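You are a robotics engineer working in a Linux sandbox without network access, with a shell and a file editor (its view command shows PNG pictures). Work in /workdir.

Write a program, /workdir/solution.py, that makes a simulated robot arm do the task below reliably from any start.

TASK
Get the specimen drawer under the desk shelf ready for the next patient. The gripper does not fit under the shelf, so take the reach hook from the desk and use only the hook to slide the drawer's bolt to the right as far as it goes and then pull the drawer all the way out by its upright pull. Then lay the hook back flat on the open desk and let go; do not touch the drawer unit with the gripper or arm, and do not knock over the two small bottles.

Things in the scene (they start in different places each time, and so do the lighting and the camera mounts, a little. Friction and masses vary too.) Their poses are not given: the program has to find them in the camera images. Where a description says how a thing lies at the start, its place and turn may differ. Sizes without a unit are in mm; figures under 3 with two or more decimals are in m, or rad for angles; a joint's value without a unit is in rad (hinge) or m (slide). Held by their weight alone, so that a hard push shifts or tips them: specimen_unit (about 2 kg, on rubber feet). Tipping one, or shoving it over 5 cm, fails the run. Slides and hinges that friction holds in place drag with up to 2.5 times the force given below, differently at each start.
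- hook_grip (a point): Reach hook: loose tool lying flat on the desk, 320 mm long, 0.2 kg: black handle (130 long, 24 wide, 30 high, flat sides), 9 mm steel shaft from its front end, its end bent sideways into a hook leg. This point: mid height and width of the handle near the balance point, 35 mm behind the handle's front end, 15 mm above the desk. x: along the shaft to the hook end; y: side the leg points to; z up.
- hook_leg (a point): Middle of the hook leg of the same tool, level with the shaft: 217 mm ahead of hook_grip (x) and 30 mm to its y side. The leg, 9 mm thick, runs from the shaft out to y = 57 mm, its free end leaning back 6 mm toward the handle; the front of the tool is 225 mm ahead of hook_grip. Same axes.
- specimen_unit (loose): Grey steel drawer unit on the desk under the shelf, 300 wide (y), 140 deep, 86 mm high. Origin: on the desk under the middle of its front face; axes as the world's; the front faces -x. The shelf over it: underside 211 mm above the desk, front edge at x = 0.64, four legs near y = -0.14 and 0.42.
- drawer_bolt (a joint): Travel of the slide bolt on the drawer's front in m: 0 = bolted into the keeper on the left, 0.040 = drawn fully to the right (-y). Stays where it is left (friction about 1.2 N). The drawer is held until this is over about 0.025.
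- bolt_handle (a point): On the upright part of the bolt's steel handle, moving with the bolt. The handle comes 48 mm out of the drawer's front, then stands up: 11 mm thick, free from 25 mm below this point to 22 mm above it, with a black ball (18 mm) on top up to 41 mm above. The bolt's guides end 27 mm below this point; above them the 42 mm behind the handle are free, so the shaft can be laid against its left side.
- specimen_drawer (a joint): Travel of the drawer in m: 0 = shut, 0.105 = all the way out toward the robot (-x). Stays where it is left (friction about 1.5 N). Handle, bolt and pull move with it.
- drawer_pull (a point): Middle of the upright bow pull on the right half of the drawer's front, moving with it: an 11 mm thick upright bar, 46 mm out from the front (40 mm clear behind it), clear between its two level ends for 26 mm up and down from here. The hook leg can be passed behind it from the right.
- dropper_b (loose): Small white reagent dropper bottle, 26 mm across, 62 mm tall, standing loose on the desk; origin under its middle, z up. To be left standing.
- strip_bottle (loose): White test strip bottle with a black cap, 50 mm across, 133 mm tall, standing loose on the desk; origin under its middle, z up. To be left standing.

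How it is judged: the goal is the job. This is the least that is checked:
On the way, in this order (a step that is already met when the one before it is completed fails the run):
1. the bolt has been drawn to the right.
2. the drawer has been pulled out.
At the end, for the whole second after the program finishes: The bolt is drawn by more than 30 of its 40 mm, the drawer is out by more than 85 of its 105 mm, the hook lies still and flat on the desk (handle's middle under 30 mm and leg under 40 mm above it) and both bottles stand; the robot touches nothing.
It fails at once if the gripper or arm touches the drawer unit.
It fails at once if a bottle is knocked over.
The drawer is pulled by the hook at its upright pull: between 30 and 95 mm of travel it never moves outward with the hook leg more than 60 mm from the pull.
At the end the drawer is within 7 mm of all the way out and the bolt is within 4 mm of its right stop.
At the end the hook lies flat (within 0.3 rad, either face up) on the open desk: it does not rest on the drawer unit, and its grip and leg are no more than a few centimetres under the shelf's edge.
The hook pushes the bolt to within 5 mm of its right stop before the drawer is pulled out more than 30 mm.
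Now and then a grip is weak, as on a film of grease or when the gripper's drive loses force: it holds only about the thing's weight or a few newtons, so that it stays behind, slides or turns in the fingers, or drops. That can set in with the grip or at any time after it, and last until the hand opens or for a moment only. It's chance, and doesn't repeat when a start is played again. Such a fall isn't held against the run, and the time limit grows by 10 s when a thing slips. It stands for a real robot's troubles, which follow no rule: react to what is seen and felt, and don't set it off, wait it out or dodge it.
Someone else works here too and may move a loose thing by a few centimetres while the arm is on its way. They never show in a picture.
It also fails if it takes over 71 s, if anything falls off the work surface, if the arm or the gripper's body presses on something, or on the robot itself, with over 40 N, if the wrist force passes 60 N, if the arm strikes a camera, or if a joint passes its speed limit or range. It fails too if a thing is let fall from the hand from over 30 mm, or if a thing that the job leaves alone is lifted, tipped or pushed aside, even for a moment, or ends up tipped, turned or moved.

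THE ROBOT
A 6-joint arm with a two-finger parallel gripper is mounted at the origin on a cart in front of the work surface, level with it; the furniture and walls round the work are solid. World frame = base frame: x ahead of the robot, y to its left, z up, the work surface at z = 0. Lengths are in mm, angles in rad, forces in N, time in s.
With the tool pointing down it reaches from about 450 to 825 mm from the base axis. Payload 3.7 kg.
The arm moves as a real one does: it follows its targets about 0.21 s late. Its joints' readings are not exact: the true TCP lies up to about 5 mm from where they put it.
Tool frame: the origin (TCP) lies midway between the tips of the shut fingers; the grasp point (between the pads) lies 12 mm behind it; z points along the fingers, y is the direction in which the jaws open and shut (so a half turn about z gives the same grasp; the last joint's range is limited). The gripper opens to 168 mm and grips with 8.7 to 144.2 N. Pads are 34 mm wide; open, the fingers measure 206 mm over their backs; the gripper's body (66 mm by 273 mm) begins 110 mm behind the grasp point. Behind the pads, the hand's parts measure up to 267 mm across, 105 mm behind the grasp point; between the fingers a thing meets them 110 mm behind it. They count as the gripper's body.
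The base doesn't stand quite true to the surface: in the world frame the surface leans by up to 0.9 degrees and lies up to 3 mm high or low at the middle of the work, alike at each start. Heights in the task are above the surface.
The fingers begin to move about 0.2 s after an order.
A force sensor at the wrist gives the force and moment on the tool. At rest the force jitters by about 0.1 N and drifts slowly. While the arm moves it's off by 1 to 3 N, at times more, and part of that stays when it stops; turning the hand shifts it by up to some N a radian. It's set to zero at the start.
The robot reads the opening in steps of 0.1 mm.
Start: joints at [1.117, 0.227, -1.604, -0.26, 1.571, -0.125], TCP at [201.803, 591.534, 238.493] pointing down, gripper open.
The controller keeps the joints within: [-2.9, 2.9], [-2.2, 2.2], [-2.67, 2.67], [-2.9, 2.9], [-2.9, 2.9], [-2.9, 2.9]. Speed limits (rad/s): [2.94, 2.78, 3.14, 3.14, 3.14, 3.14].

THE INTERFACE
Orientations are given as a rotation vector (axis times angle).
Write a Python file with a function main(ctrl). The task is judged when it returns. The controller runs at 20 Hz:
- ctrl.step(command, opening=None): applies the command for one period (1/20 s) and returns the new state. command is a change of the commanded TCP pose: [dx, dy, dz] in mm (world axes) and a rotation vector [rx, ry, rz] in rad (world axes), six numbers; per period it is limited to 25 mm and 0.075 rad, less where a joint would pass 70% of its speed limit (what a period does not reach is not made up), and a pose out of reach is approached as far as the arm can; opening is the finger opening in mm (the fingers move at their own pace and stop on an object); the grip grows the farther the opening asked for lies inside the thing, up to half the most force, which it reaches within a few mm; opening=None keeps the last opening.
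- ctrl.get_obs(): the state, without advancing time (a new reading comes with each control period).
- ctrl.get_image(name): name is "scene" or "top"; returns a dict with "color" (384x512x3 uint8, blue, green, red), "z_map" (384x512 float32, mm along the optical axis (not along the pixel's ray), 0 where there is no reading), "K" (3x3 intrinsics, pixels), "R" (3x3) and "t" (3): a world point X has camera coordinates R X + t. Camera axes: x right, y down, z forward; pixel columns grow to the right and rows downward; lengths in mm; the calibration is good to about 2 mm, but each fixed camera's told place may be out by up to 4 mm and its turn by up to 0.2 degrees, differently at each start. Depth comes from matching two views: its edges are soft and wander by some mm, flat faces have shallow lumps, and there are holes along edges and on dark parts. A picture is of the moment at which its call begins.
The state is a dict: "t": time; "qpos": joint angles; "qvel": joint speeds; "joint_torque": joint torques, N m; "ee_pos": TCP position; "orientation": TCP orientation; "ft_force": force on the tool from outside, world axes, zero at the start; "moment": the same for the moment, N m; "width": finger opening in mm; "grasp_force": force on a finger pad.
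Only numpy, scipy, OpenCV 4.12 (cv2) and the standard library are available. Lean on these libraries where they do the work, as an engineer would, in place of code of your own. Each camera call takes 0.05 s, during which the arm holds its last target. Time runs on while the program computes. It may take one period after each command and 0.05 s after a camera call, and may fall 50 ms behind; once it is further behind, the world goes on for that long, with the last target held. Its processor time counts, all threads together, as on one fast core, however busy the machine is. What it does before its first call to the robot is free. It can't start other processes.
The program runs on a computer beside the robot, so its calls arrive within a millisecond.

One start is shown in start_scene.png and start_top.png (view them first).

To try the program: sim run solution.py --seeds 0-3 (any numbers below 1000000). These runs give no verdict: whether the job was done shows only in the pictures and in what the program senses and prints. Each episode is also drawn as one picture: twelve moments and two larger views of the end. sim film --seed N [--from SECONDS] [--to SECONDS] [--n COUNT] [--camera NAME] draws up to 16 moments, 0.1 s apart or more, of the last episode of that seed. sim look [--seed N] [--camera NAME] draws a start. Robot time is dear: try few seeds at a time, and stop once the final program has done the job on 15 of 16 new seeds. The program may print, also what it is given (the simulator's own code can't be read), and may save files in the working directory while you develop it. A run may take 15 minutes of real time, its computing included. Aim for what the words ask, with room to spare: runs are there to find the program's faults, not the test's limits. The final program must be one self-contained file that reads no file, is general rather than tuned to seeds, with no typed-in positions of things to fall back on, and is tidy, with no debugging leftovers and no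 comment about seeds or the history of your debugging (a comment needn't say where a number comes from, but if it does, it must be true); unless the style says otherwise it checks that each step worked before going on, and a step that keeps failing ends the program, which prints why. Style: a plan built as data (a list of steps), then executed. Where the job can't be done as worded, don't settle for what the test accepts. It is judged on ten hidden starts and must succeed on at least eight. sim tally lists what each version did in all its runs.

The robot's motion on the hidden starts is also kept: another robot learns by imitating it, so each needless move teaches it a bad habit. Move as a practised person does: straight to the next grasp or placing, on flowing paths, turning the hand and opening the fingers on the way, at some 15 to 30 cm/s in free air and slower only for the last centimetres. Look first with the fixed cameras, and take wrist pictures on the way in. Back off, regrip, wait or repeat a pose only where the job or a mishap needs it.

View /workdir/start_scene.png

View /workdir/start_top.png

```bash
cd /workdir; ls -la; sim --help; sim run --help; sim look --help; sim film --help; nproc; python3 -V
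```

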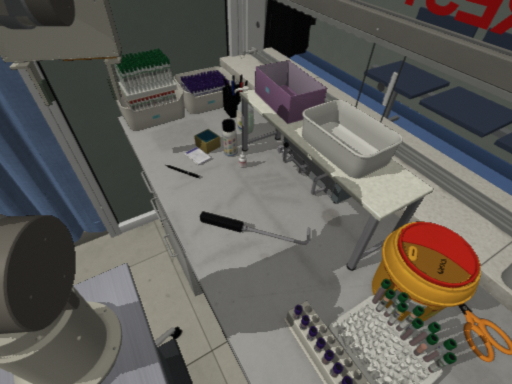

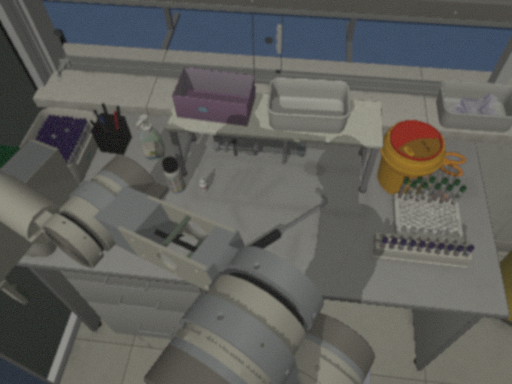

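```text
total 576
drwxr-xr-x  3 agent agent   4096 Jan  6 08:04 .
drwxr-xr-x 23 root  root    4096 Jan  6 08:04 ..
drwxr-xr-x  2 agent agent   4096 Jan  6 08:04 pics
-rw-r--r--  1 agent agent 268544 Jan  1  1970 start_scene.png
-rw-r--r--  1 agent agent 303980 Jan  1  1970 start_top.png
usage: sim [-h] {run,look,film,tally} ...

positional arguments:
  {run,look,film,tally}

options:
  -h, --help            show this help message and exit
usage: sim run [-h] [--seeds SEEDS] [--film] program

positional arguments:
  program

options:
  -h, --help     show this help message and exit
  --seeds SEEDS
  --film
usage: sim look [-h] [--seed SEED] [--camera CAMERA]

options:
  -h, --help       show this help message and exit
  --seed SEED
  --camera CAMERA
usage: sim film [-h] [--seed SEED] [--from START] [--to STOP] [--n N]
                [--camera CAMERA]

options:
  -h, --help       show this help message and exit
  --seed SEED
  --from START
  --to STOP
  --n N
  --camera CAMERA
4
Python 3.13.15
```

```bash
cd /workdir; mkdir -p data; cat > grab.py <<'E'
import numpy as np, pickle, os, time
def main(ctrl):
    d={'obs':ctrl.get_obs()}
    for n in('scene','top'):
        d[n]=[ctrl.get_image(n) for _ in range(3)]
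    k=len(os.listdir('data'))
    pickle.dump(d,open(f'data/s{k}.pkl','wb'))
    print(k,d['obs'])
    for n in('scene','top'):
        i=d[n][0];print(i['K'],i['R'],-i['R'].T@i['t'])
E
sim run grab.py --seeds 0-5; ls data pics; sim tally
```

```text
seed 0: ran (1.6 s)
  peaks (forces smoothed over 0.04 s; joint_speed as a share of its limit): {'wrist_N': 0.03, 'joint_speed': 0.0}
  printed:
    1 {'t': 0.0, 'qpos': array([ 1.11690277,  0.22662381, -1.60423268, -0.2595225 ,  1.57081012,
           -0.12510639]), 'qvel': array([ 0.00165536, -0.00103393, -0.00291065, -0.00120983, -0.00276729,
           -0.00030522]), 'joint_torque': array([-4.19197003e-01, -5.03438070e+01,  3.68681628e+01, -8.75010223e+00,
           -5.38981051e-02,  4.35790109e-03]), 'ee_pos': array([201.72626047, 591.38872784, 238.35039592]), 'orientation': array([ 2.55484128e+00,  1.82780159e+00, -7.53074832e-04]), 'ft_force': array([0., 0., 0.]), 'moment': array([-4.58963862e-05, -6.45776816e-04,  3.90637112e-04]), 'grasp_force': 0.0, 'width': 168.046}
    [[295.27788273   0.         253.23036722]
     [  0.         295.27788273 192.63597496]
     [  0.           0.           1.        ]] [[ 0.8488615  -0.52739996 -0.03582491]
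     [-0.38703715 -0.57392305 -0.72167484]
     [ 0.36005054  0.62646756 -0.69130456]] [ 231.39765377 -386.48573993  649.5165032 ]
    [[450.44681611   0.         259.31508296]
     [  0.         450.44681611 192.25494908]
     [  0.           0.           1.        ]] [[ 0.10159925 -0.99477327 -0.01018462]
     [-0.82015792 -0.07796227 -0.56680056]
     [ 0.56304404  0.06593951 -0.82379208]] [-180.92806854   77.71951307 1157.10966402]
seed 1: ran (1.6 s)
  peaks (forces smoothed over 0.04 s; joint_speed as a share of its limit): {'wrist_N': 0.03, 'joint_speed': 0.0}
  printed:
    0 {'t': 0.0, 'qpos': array([ 1.11690578,  0.22662657, -1.60423689, -0.25952551,  1.57081097,
           -0.12509841]), 'qvel': array([-7.22044299e-04,  6.41969450e-04, -2.40359077e-03,  7.79181343e-05,
            3.84828714e-03,  2.69452066e-03]), 'joint_torque': array([-4.16793163e-01, -5.03583430e+01,  3.68736492e+01, -8.74845601e+00,
           -4.16486728e-02,  1.02466510e-02]), 'ee_pos': array([201.72383007, 591.38862046, 238.34708075]), 'orientation': array([ 2.55484489e+00,  1.82779459e+00, -7.59192120e-04]), 'ft_force': array([0., 0., 0.]), 'moment': array([0.00748492, 0.00498966, 0.0028204 ]), 'grasp_force': 0.0, 'width': 168.046}
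    [[295.27788273   0.         253.23036722]
     [  0.         295.27788273 192.63597496]
     [  0.           0.           1.        ]] [[ 0.84664335 -0.53195392 -0.0148347 ]
     [-0.3743701  -0.57556236 -0.72703164]
     [ 0.37820904  0.62109016 -0.68644368]] [ 246.7355333  -368.74605825  654.22861739]
    [[450.44681611   0.         259.31508296]
     [  0.         450.44681611 192.25494908]
     [  0.           0.           1.        ]] [[ 0.07095735 -0.99712793 -0.02647554]
     [-0.83536942 -0.04489988 -0.54785211]
     [ 0.54508989  0.06099099 -0.83615615]] [-178.69879364   66.31301057 1154.04863177]
seed 2: ran (1.6 s)
  peaks (forces smoothed over 0.04 s; joint_speed as a share of its limit): {'wrist_N': 0.03, 'joint_speed': 0.0}
  printed:
    3 {'t': 0.0, 'qpos': array([ 1.11690984,  0.22662668, -1.60423495, -0.25952278,  1.57080769,
           -0.12509599]), 'qvel': array([-0.00115077, -0.0015045 ,  0.0027184 ,  0.00146141,  0.00218246,
           -0.00283314]), 'joint_torque': array([-4.19157180e-01, -5.03681143e+01,  3.68677296e+01, -8.75032321e+00,
           -5.28922624e-02, -8.06109795e-03]), 'ee_pos': array([201.72231386, 591.38890786, 238.34744778]), 'orientation': array([ 2.55484070e+00,  1.82779476e+00, -7.57959090e-04]), 'ft_force': array([0., 0., 0.]), 'moment': array([-0.0001149,  0.0010874,  0.00082  ]), 'grasp_force': 0.0, 'width': 168.046}
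    [[295.27788273   0.         253.23036722]
     [  0.         295.27788273 192.63597496]
     [  0.           0.           1.        ]] [[ 0.8531736  -0.52155285 -0.00879918]
     [-0.36873016 -0.59107776 -0.71740167]
     [ 0.36896188  0.61531269 -0.69660421]] [ 227.44641283 -388.53586675  660.09308345]
    [[450.44681611   0.         259.31508296]
     [  0.         450.44681611 192.25494908]
     [  0.           0.           1.        ]] [[ 0.07914248 -0.99638254 -0.03095655]
     [-0.829674   -0.04862258 -0.55612669]
     [ 0.55260973  0.06969709 -0.8305208 ]] [-193.99669963   59.39548916 1180.70064203]
seed 3: ran (1.6 s)
  peaks (forces smoothed over 0.04 s; joint_speed as a share of its limit): {'wrist_N': 0.03, 'joint_speed': 0.0}
  printed:
    2 {'t': 0.0, 'qpos': array([ 1.11690692,  0.22662614, -1.60423796, -0.25952313,  1.57081503,
           -0.1251    ]), 'qvel': array([-0.00171694,  0.00175366,  0.00090841,  0.00214577, -0.00057985,
           -0.00202579]), 'joint_torque': array([-4.28435024e-01, -5.03845310e+01,  3.68652323e+01, -8.73788685e+00,
           -4.76613318e-02, -1.66580299e-03]), 'ee_pos': array([201.72151541, 591.3883821 , 238.34622176]), 'orientation': array([ 2.55484414e+00,  1.82779931e+00, -7.66387887e-04]), 'ft_force': array([0., 0., 0.]), 'moment': array([-0.00589246,  0.00092292,  0.00449197]), 'grasp_force': 0.0, 'width': 168.046}
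    [[295.27788273   0.         253.23036722]
     [  0.         295.27788273 192.63597496]
     [  0.           0.           1.        ]] [[ 0.87302875 -0.48761593  0.00717688]
     [-0.32959946 -0.60083443 -0.72825969]
     [ 0.35942315  0.63342615 -0.68526368]] [ 236.37728427 -377.36600236  664.29775794]
    [[450.44681611   0.         259.31508296]
     [  0.         450.44681611 192.25494908]
     [  0.           0.           1.        ]] [[ 0.10486255 -0.994306   -0.0189587 ]
     [-0.83005277 -0.07700824 -0.55234241]
     [ 0.54773739  0.07365675 -0.83340172]] [-178.54615514   58.90673151 1175.92615021]
seed 4: ran (1.6 s)
  peaks (forces smoothed over 0.04 s; joint_speed as a share of its limit): {'wrist_N': 0.03, 'joint_speed': 0.0}
  printed:
    4 {'t': 0.0, 'qpos': array([ 1.11690649,  0.2266267 , -1.6042358 , -0.25952071,  1.5708116 ,
           -0.12510021]), 'qvel': array([-0.00043954,  0.00085003, -0.0004457 , -0.00131358, -0.00148746,
            0.00051257]), 'joint_torque': array([-4.21090378e-01, -5.03767151e+01,  3.68651827e+01, -8.74592729e+00,
           -6.28057887e-02, -6.14214400e-03]), 'ee_pos': array([201.72275854, 591.38787902, 238.34649155]), 'orientation': array([ 2.55484156e+00,  1.82779705e+00, -7.64961770e-04]), 'ft_force': array([0., 0., 0.]), 'moment': array([ 0.00104528, -0.00195502,  0.00914851]), 'grasp_force': 0.0, 'width': 168.046}
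    [[295.27788273   0.         253.23036722]
     [  0.         295.27788273 192.63597496]
     [  0.           0.           1.        ]] [[ 0.84807439 -0.52978856 -0.00969106]
     [-0.38394441 -0.60179999 -0.7003024 ]
     [ 0.36518012  0.59762936 -0.71378052]] [ 243.1466764  -366.07876442  674.15595876]
    [[450.44681611   0.         259.31508296]
     [  0.         450.44681611 192.25494908]
     [  0.           0.           1.        ]] [[ 0.05895062 -0.99781931 -0.02968921]
     [-0.82410898 -0.03186094 -0.5655345 ]
     [ 0.56335532  0.05780575 -0.82419007]] [-176.93637852   64.84347318 1151.48881445]
seed 5: ran (1.6 s)
  peaks (forces smoothed over 0.04 s; joint_speed as a share of its limit): {'wrist_N': 0.03, 'joint_speed': 0.0}
  printed:
    5 {'t': 0.0, 'qpos': array([ 1.11690714,  0.2266235 , -1.60423659, -0.25952773,  1.57081217,
           -0.125104  ]), 'qvel': array([ 0.00087038,  0.00366424, -0.00114391, -0.00284746,  0.00115888,
           -0.00035927]), 'joint_torque': array([-4.19993904e-01, -5.03970318e+01,  3.68540797e+01, -8.74081808e+00,
           -6.57809674e-02,  5.08465706e-03]), 'ee_pos': array([201.72314032, 591.38999156, 238.3496616 ]), 'orientation': array([ 2.55484157e+00,  1.82780563e+00, -7.52359906e-04]), 'ft_force': array([0., 0., 0.]), 'moment': array([-0.00880445, -0.00309662, -0.00075114]), 'grasp_force': 0.0, 'width': 168.046}
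    [[295.27788273   0.         253.23036722]
     [  0.         295.27788273 192.63597496]
     [  0.           0.           1.        ]] [[ 0.83213878 -0.5540771  -0.02331564]
     [-0.38668004 -0.5495706  -0.74057458]
     [ 0.39752182  0.62527652 -0.67156956]] [ 237.36151623 -360.11975079  651.92052002]
    [[450.44681611   0.         259.31508296]
     [  0.         450.44681611 192.25494908]
     [  0.           0.           1.        ]] [[ 0.07762779 -0.99671258 -0.02319385]
     [-0.82124626 -0.05073695 -0.56831359]
     [ 0.56526852  0.06316479 -0.82248508]] [-202.94236904   65.00332321 1181.09378733]
6 run
data:
s0.pkl
s1.pkl
s2.pkl
s3.pkl
s4.pkl
s5.pkl

pics:
version 1, grab.py: 6 runs, on seeds 0-5; peak wrist force 0 N, highest fall 0 mm
The program as it stands hasn't run.
```

```bash
cd /workdir; cat > v.py <<'E'
import pickle,numpy as np,cv2
def cloud(i):
    z=i['z_map'];v,u=np.mgrid[:384,:512];K=i['K']
    c=np.stack([(u-K[0,2])/K[0,0]*z,(v-K[1,2])/K[1,1]*z,z],-1)
    return (c-i['t'])@i['R'],z>0
def load(k): return pickle.load(open(f'data/s{k}.pkl','rb'))
E
cat > v1.py <<'E'
from v import *
rows=[]
for k in range(6):
    d=load(k)
    rows.append(np.hstack([d['scene'][0]['color'],d['top'][0]['color']]))
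cv2.imwrite('a.png',np.vstack([np.hstack(rows[i:i+2]) for i in(0,2,4)]))
d=load(0)
o=[]
for n,(x0,y0,w,h) in(('scene',(190,110,200,150)),('top',(170,110,200,150))):
    i=d[n][0];P,m=cloud(i)
    c=cv2.resize(i['color'][y0:y0+h,x0:x0+w],None,fx=5,fy=5,interpolation=cv2.INTER_CUBIC)
    z=cv2.applyColorMap(np.clip((P[...,2]+10)*2,0,255).astype('u1'),cv2.COLORMAP_TURBO);z[~m]=0
    z=cv2.resize(z[y0:y0+h,x0:x0+w],None,fx=5,fy=5,interpolation=0)
    o.append(np.hstack([c,z]))
cv2.imwrite('b.png',np.vstack(o))
E
python3 v1.py; sim look --seed 0; ls pics
```

View /workdir/a.png

View /workdir/b.png

```text
picture: /workdir/pics/look_1.png
look_1.png
```

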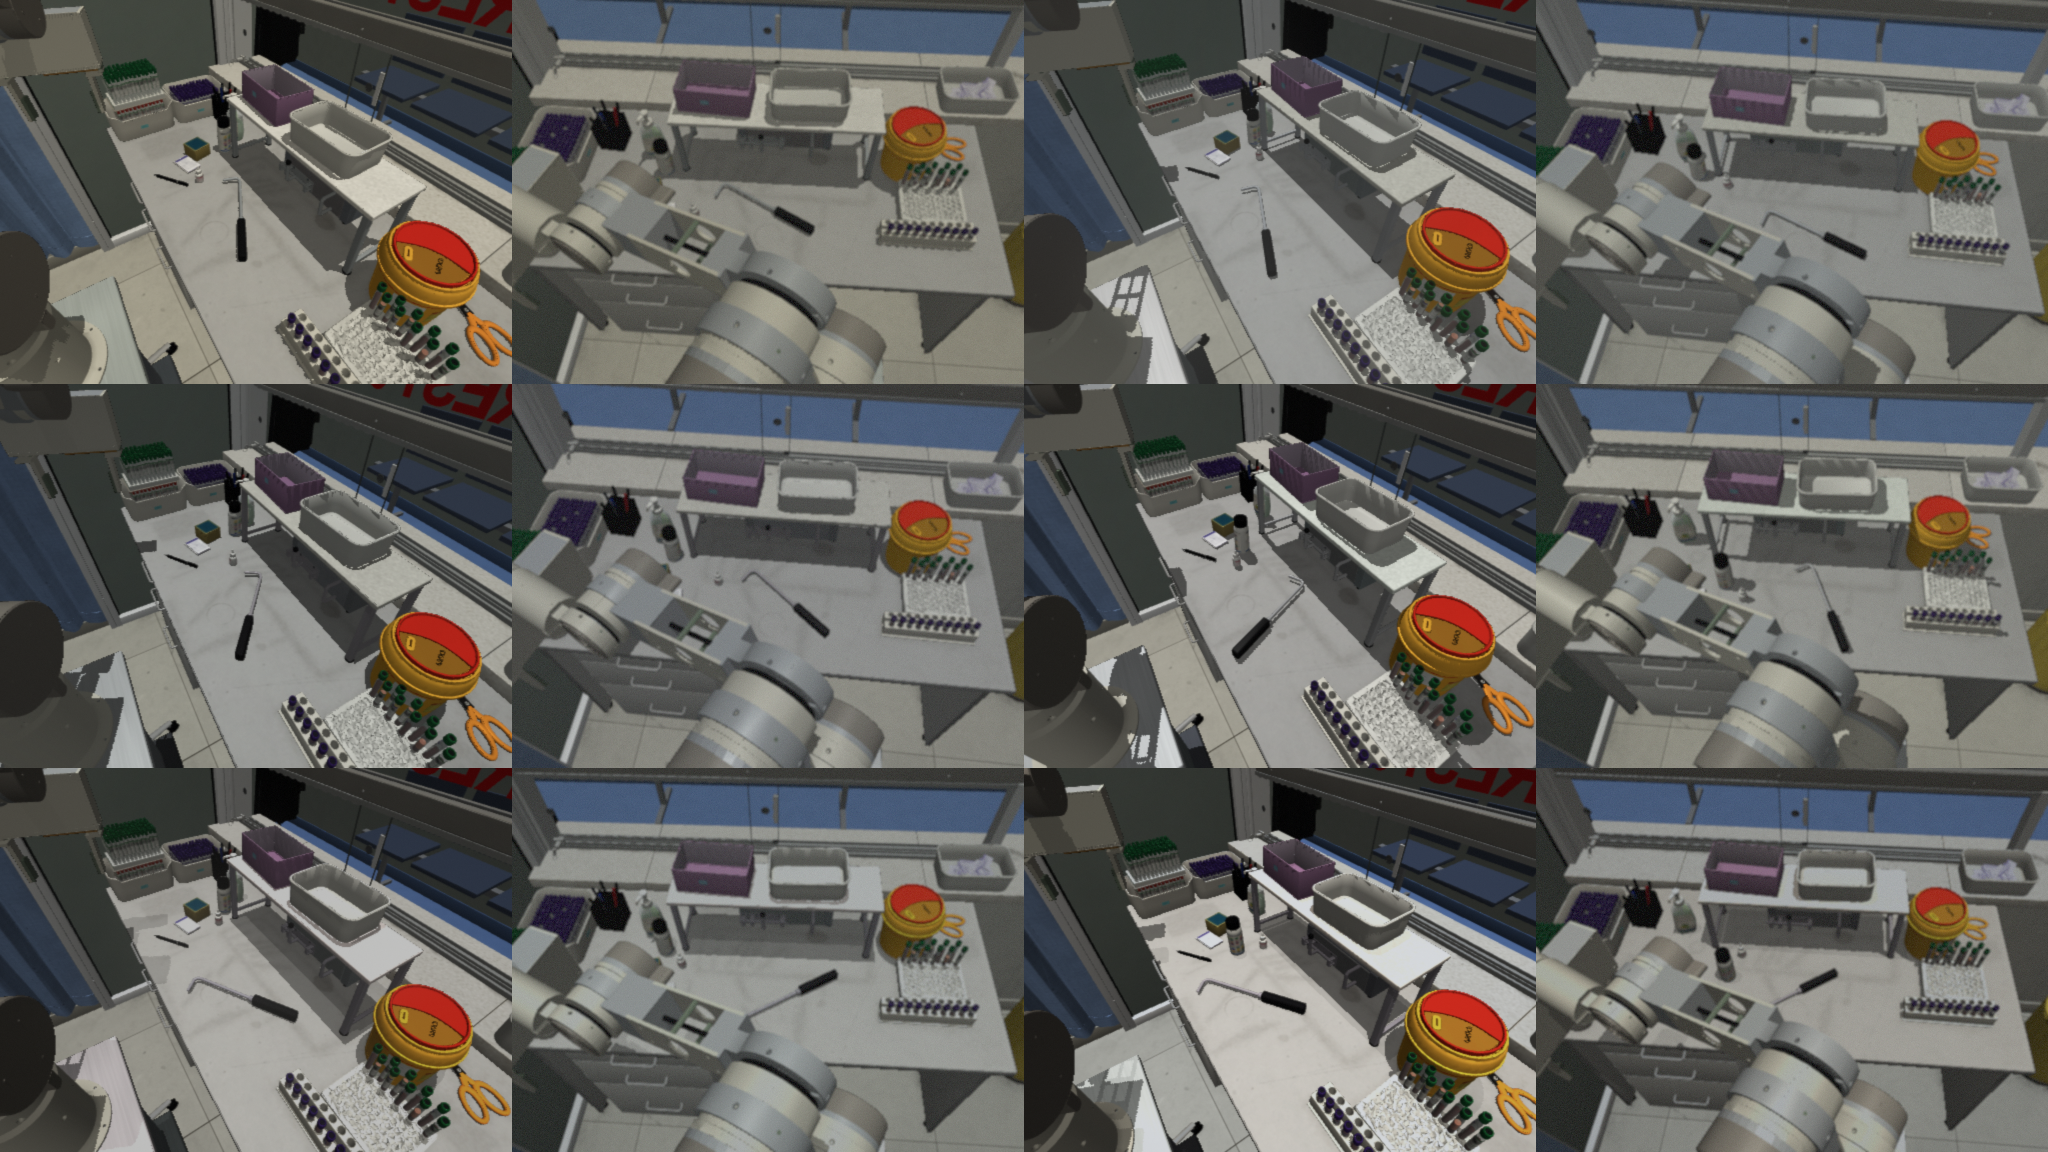

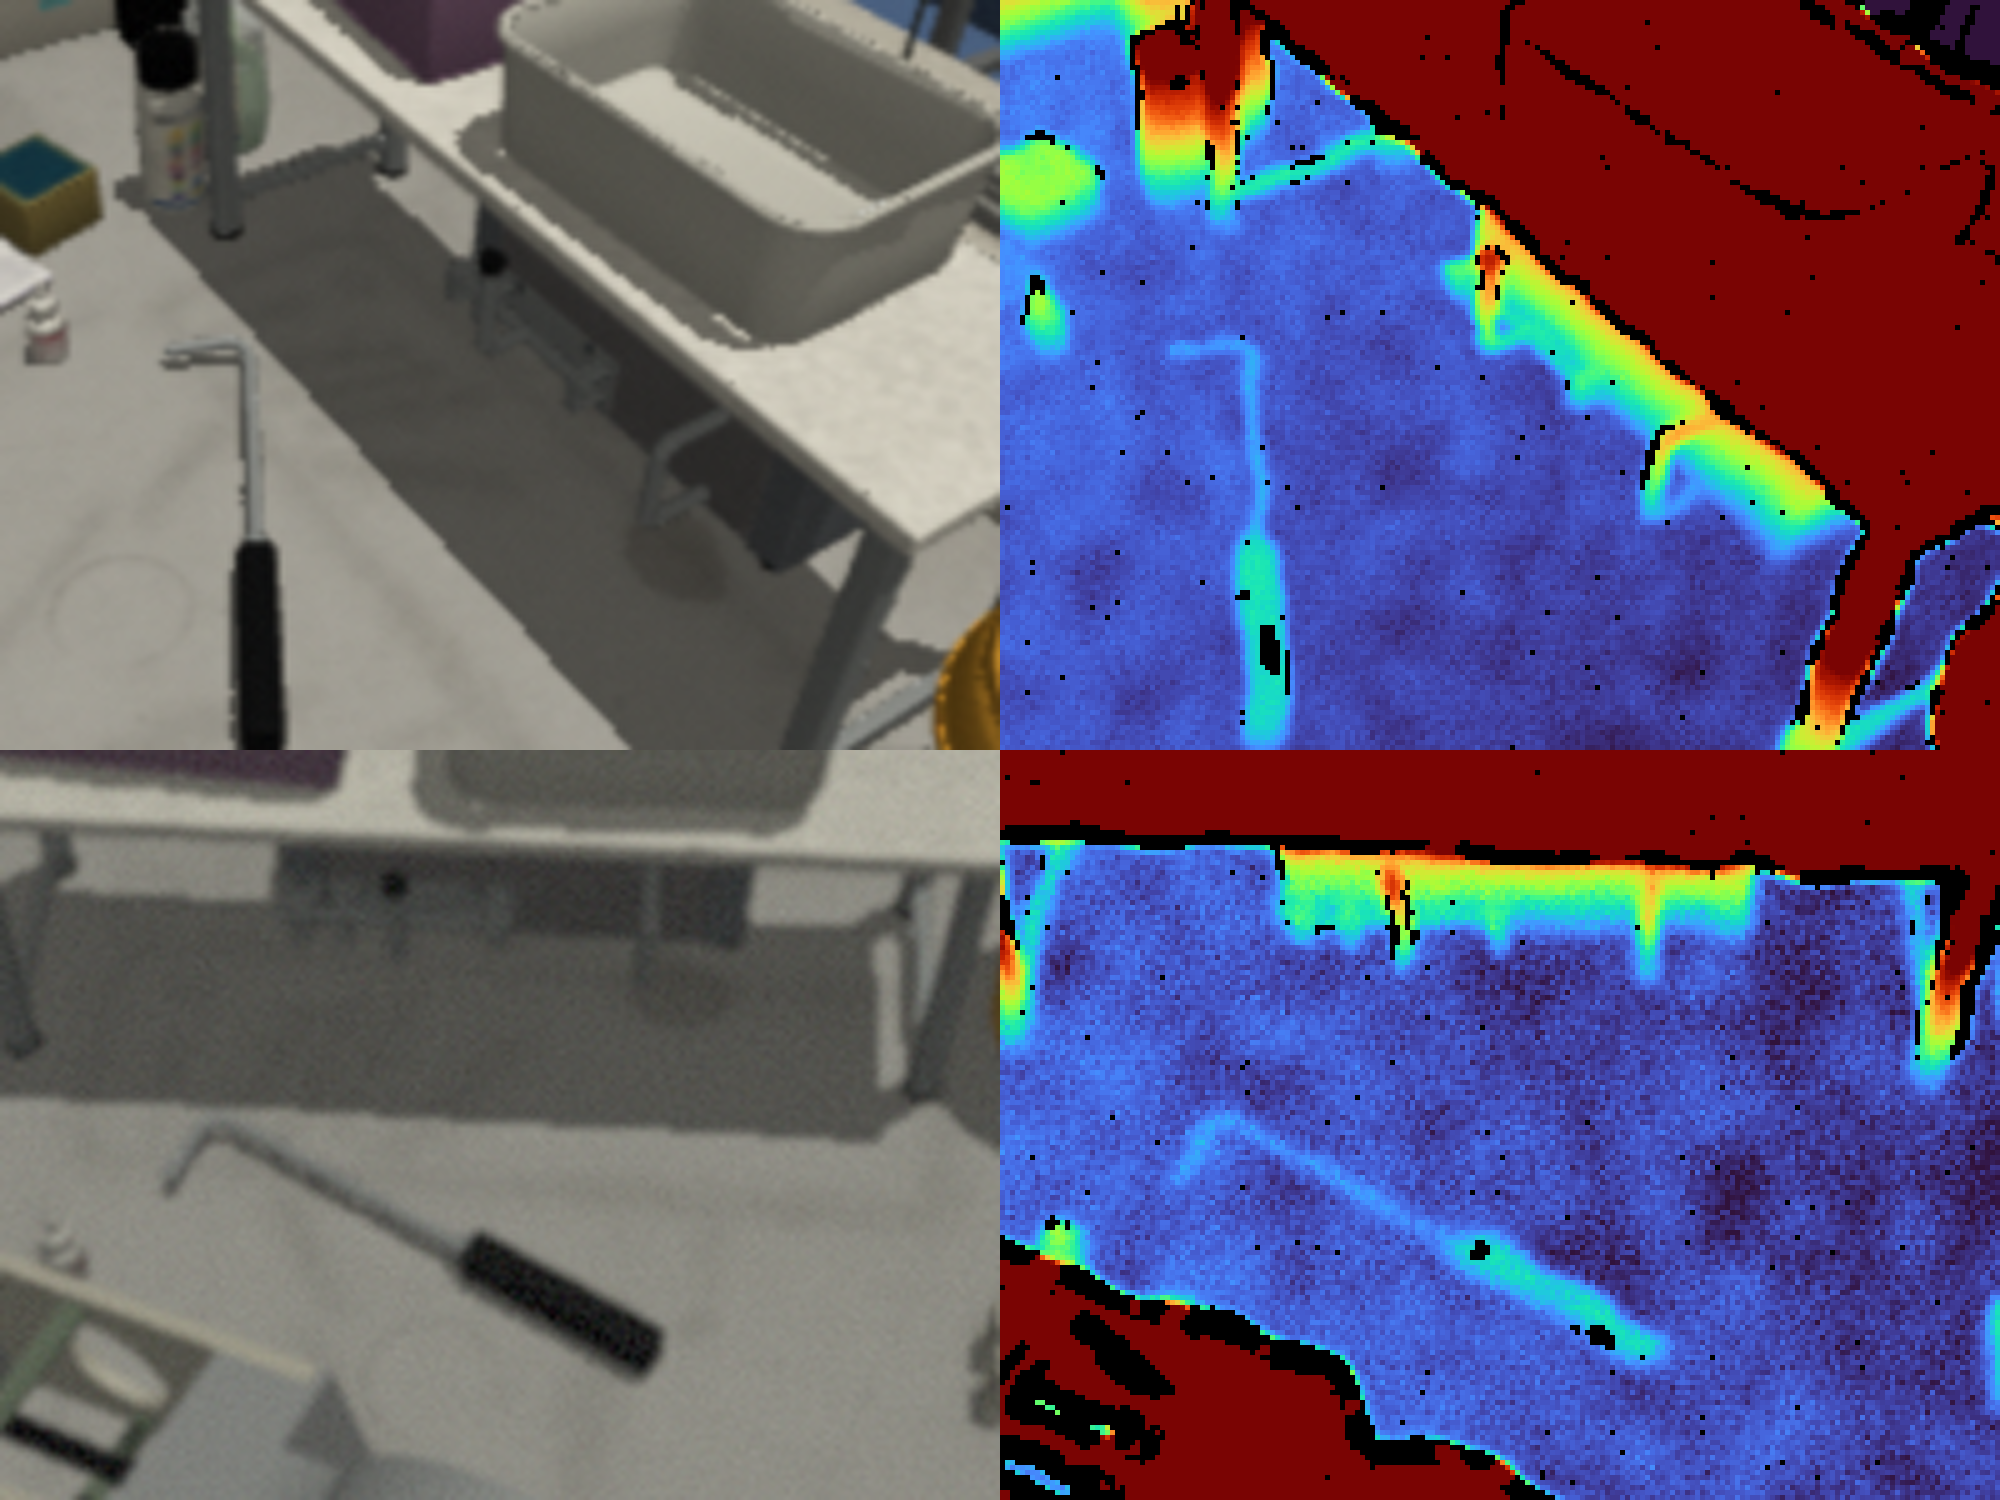

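```bash
cd /workdir; python3 -c "import matplotlib; print(matplotlib.__version__)"; cat > v2.py <<'E'
from v import *
def plane(P,m):
    Q=P[m&(P[...,0]>350)&(P[...,0]<800)&(P[...,1]>-150)&(P[...,1]<450)&(abs(P[...,2])<20)]
    A=np.c_[Q[:,:2],np.ones(len(Q))];w=np.ones(len(Q),bool)
    for t in(8,5,4,4):
        c=np.linalg.lstsq(A[w],Q[w,2],rcond=None)[0];w=abs(A@c-Q[:,2])<t
    return c
def draw(Q,ax,lo,hi,s,col):
    im=np.zeros((int((hi[1]-lo[1])*s),int((hi[0]-lo[0])*s),3),'u1')
    for a in range(int(np.ceil(lo[0]/50))*50,hi[0],50):
        x=int((hi[0]-a)*s);cv2.line(im,(x,0),(x,9999),(60,60,60));cv2.putText(im,str(a),(x,12),0,.4,(255,255,255))
    for a in range(int(np.ceil(lo[1]/50))*50,hi[1],50):
        x=int((hi[1]-a)*s);cv2.line(im,(0,x),(9999,x),(60,60,60));cv2.putText(im,str(a),(0,x),0,.4,(255,255,255))
    for q,c in zip(Q,col): cv2.circle(im,(int((hi[0]-q[ax[0]])*s),int((hi[1]-q[ax[1]])*s)),1+(s>2),c.tolist(),-1)
    return im
def cm(v): return cv2.applyColorMap(np.clip(v,0,255).astype('u1')[:,None],cv2.COLORMAP_TURBO)[:,0]
if __name__=='__main__':
  R=[];R2=[]
  for k in range(6):
    d=load(k);r=[];r2=[];al=[]
    for n in('scene','top'):
        Q=[]
        for i in d[n]:
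            P,m=cloud(i);c=plane(P,m);P[...,2]-=P[...,0]*c[0]+P[...,1]*c[1]+c[2];Q.append(P[m])
        print(k,n,c,c@[550,140,1])
        Q=np.vstack(Q);al.append(Q)
        q=Q[(Q[:,2]>6)&(Q[:,2]<150)&(Q[:,0]>650)&(Q[:,0]<850)]
        r.append(draw(q,(1,0),(-80,670),(360,820),2.2,cm(q[:,2]*2)))
        q=q[(q[:,0]>690)]
        r[-1]=np.vstack([r[-1],draw(q,(1,2),(-80,0),(360,130),2.2,cm((q[:,0]-690)*2.5))])
    R.append(np.hstack(r))
    Q=np.vstack(al);q=Q[(Q[:,2]>7)&(Q[:,2]<300)];q=q[np.argsort(q[:,2])];q=q[(q[:,2]<190)|(q[:,0]<660)]
    R2.append(draw(q,(1,0),(-400,250),(700,900),.9,cm(q[:,2]*1.3)))
  cv2.imwrite('a.png',np.vstack(R[:3]));cv2.imwrite('b.png',np.vstack([np.hstack(R2[i:i+2]) for i in(0,2,4)]))
E
python3 v2.py
```

View /workdir/a.png

View /workdir/b.png

View /workdir/pics/look_1.png

```text
0 scene [-0.00498565  0.01624836  1.54223541] 1.0749001282717636
0 top [-0.00771967  0.01532489  3.29338559] 1.1930518445699345
1 scene [-9.70026092e-03  1.73306015e-02  1.13040060e+01] 8.395146666469742
1 top [-0.00890069  0.01587693  8.78321022] 6.1106013368599505
2 scene [-0.00457487  0.01157148  2.72333941] 1.827168827004455
2 top [-5.08269440e-03  1.06221307e-02  5.67246921e+00] 4.364085586973088
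3 scene [-0.00457588  0.01728993  0.96301106] 0.8668687625954629
3 top [-0.00508404  0.01519422  1.75303672] 1.0840071134856542
4 scene [-0.00827727  0.01363218  5.02775915] 2.383768195038417
4 top [-0.00531218  0.01485561  2.35534685] 1.5134364158411642
5 scene [-0.00664087  0.0125534   5.40365142] 3.508647525548442
5 top [-0.00738903  0.01450701  1.24438042] -0.7886030516545544
Traceback (most recent call last):
  File "<string>", line 1, in <module>
    import matplotlib; print(matplotlib.__version__)
    ^^^^^^^^^^^^^^^^^
ModuleNotFoundError: No module named 'matplotlib'
```

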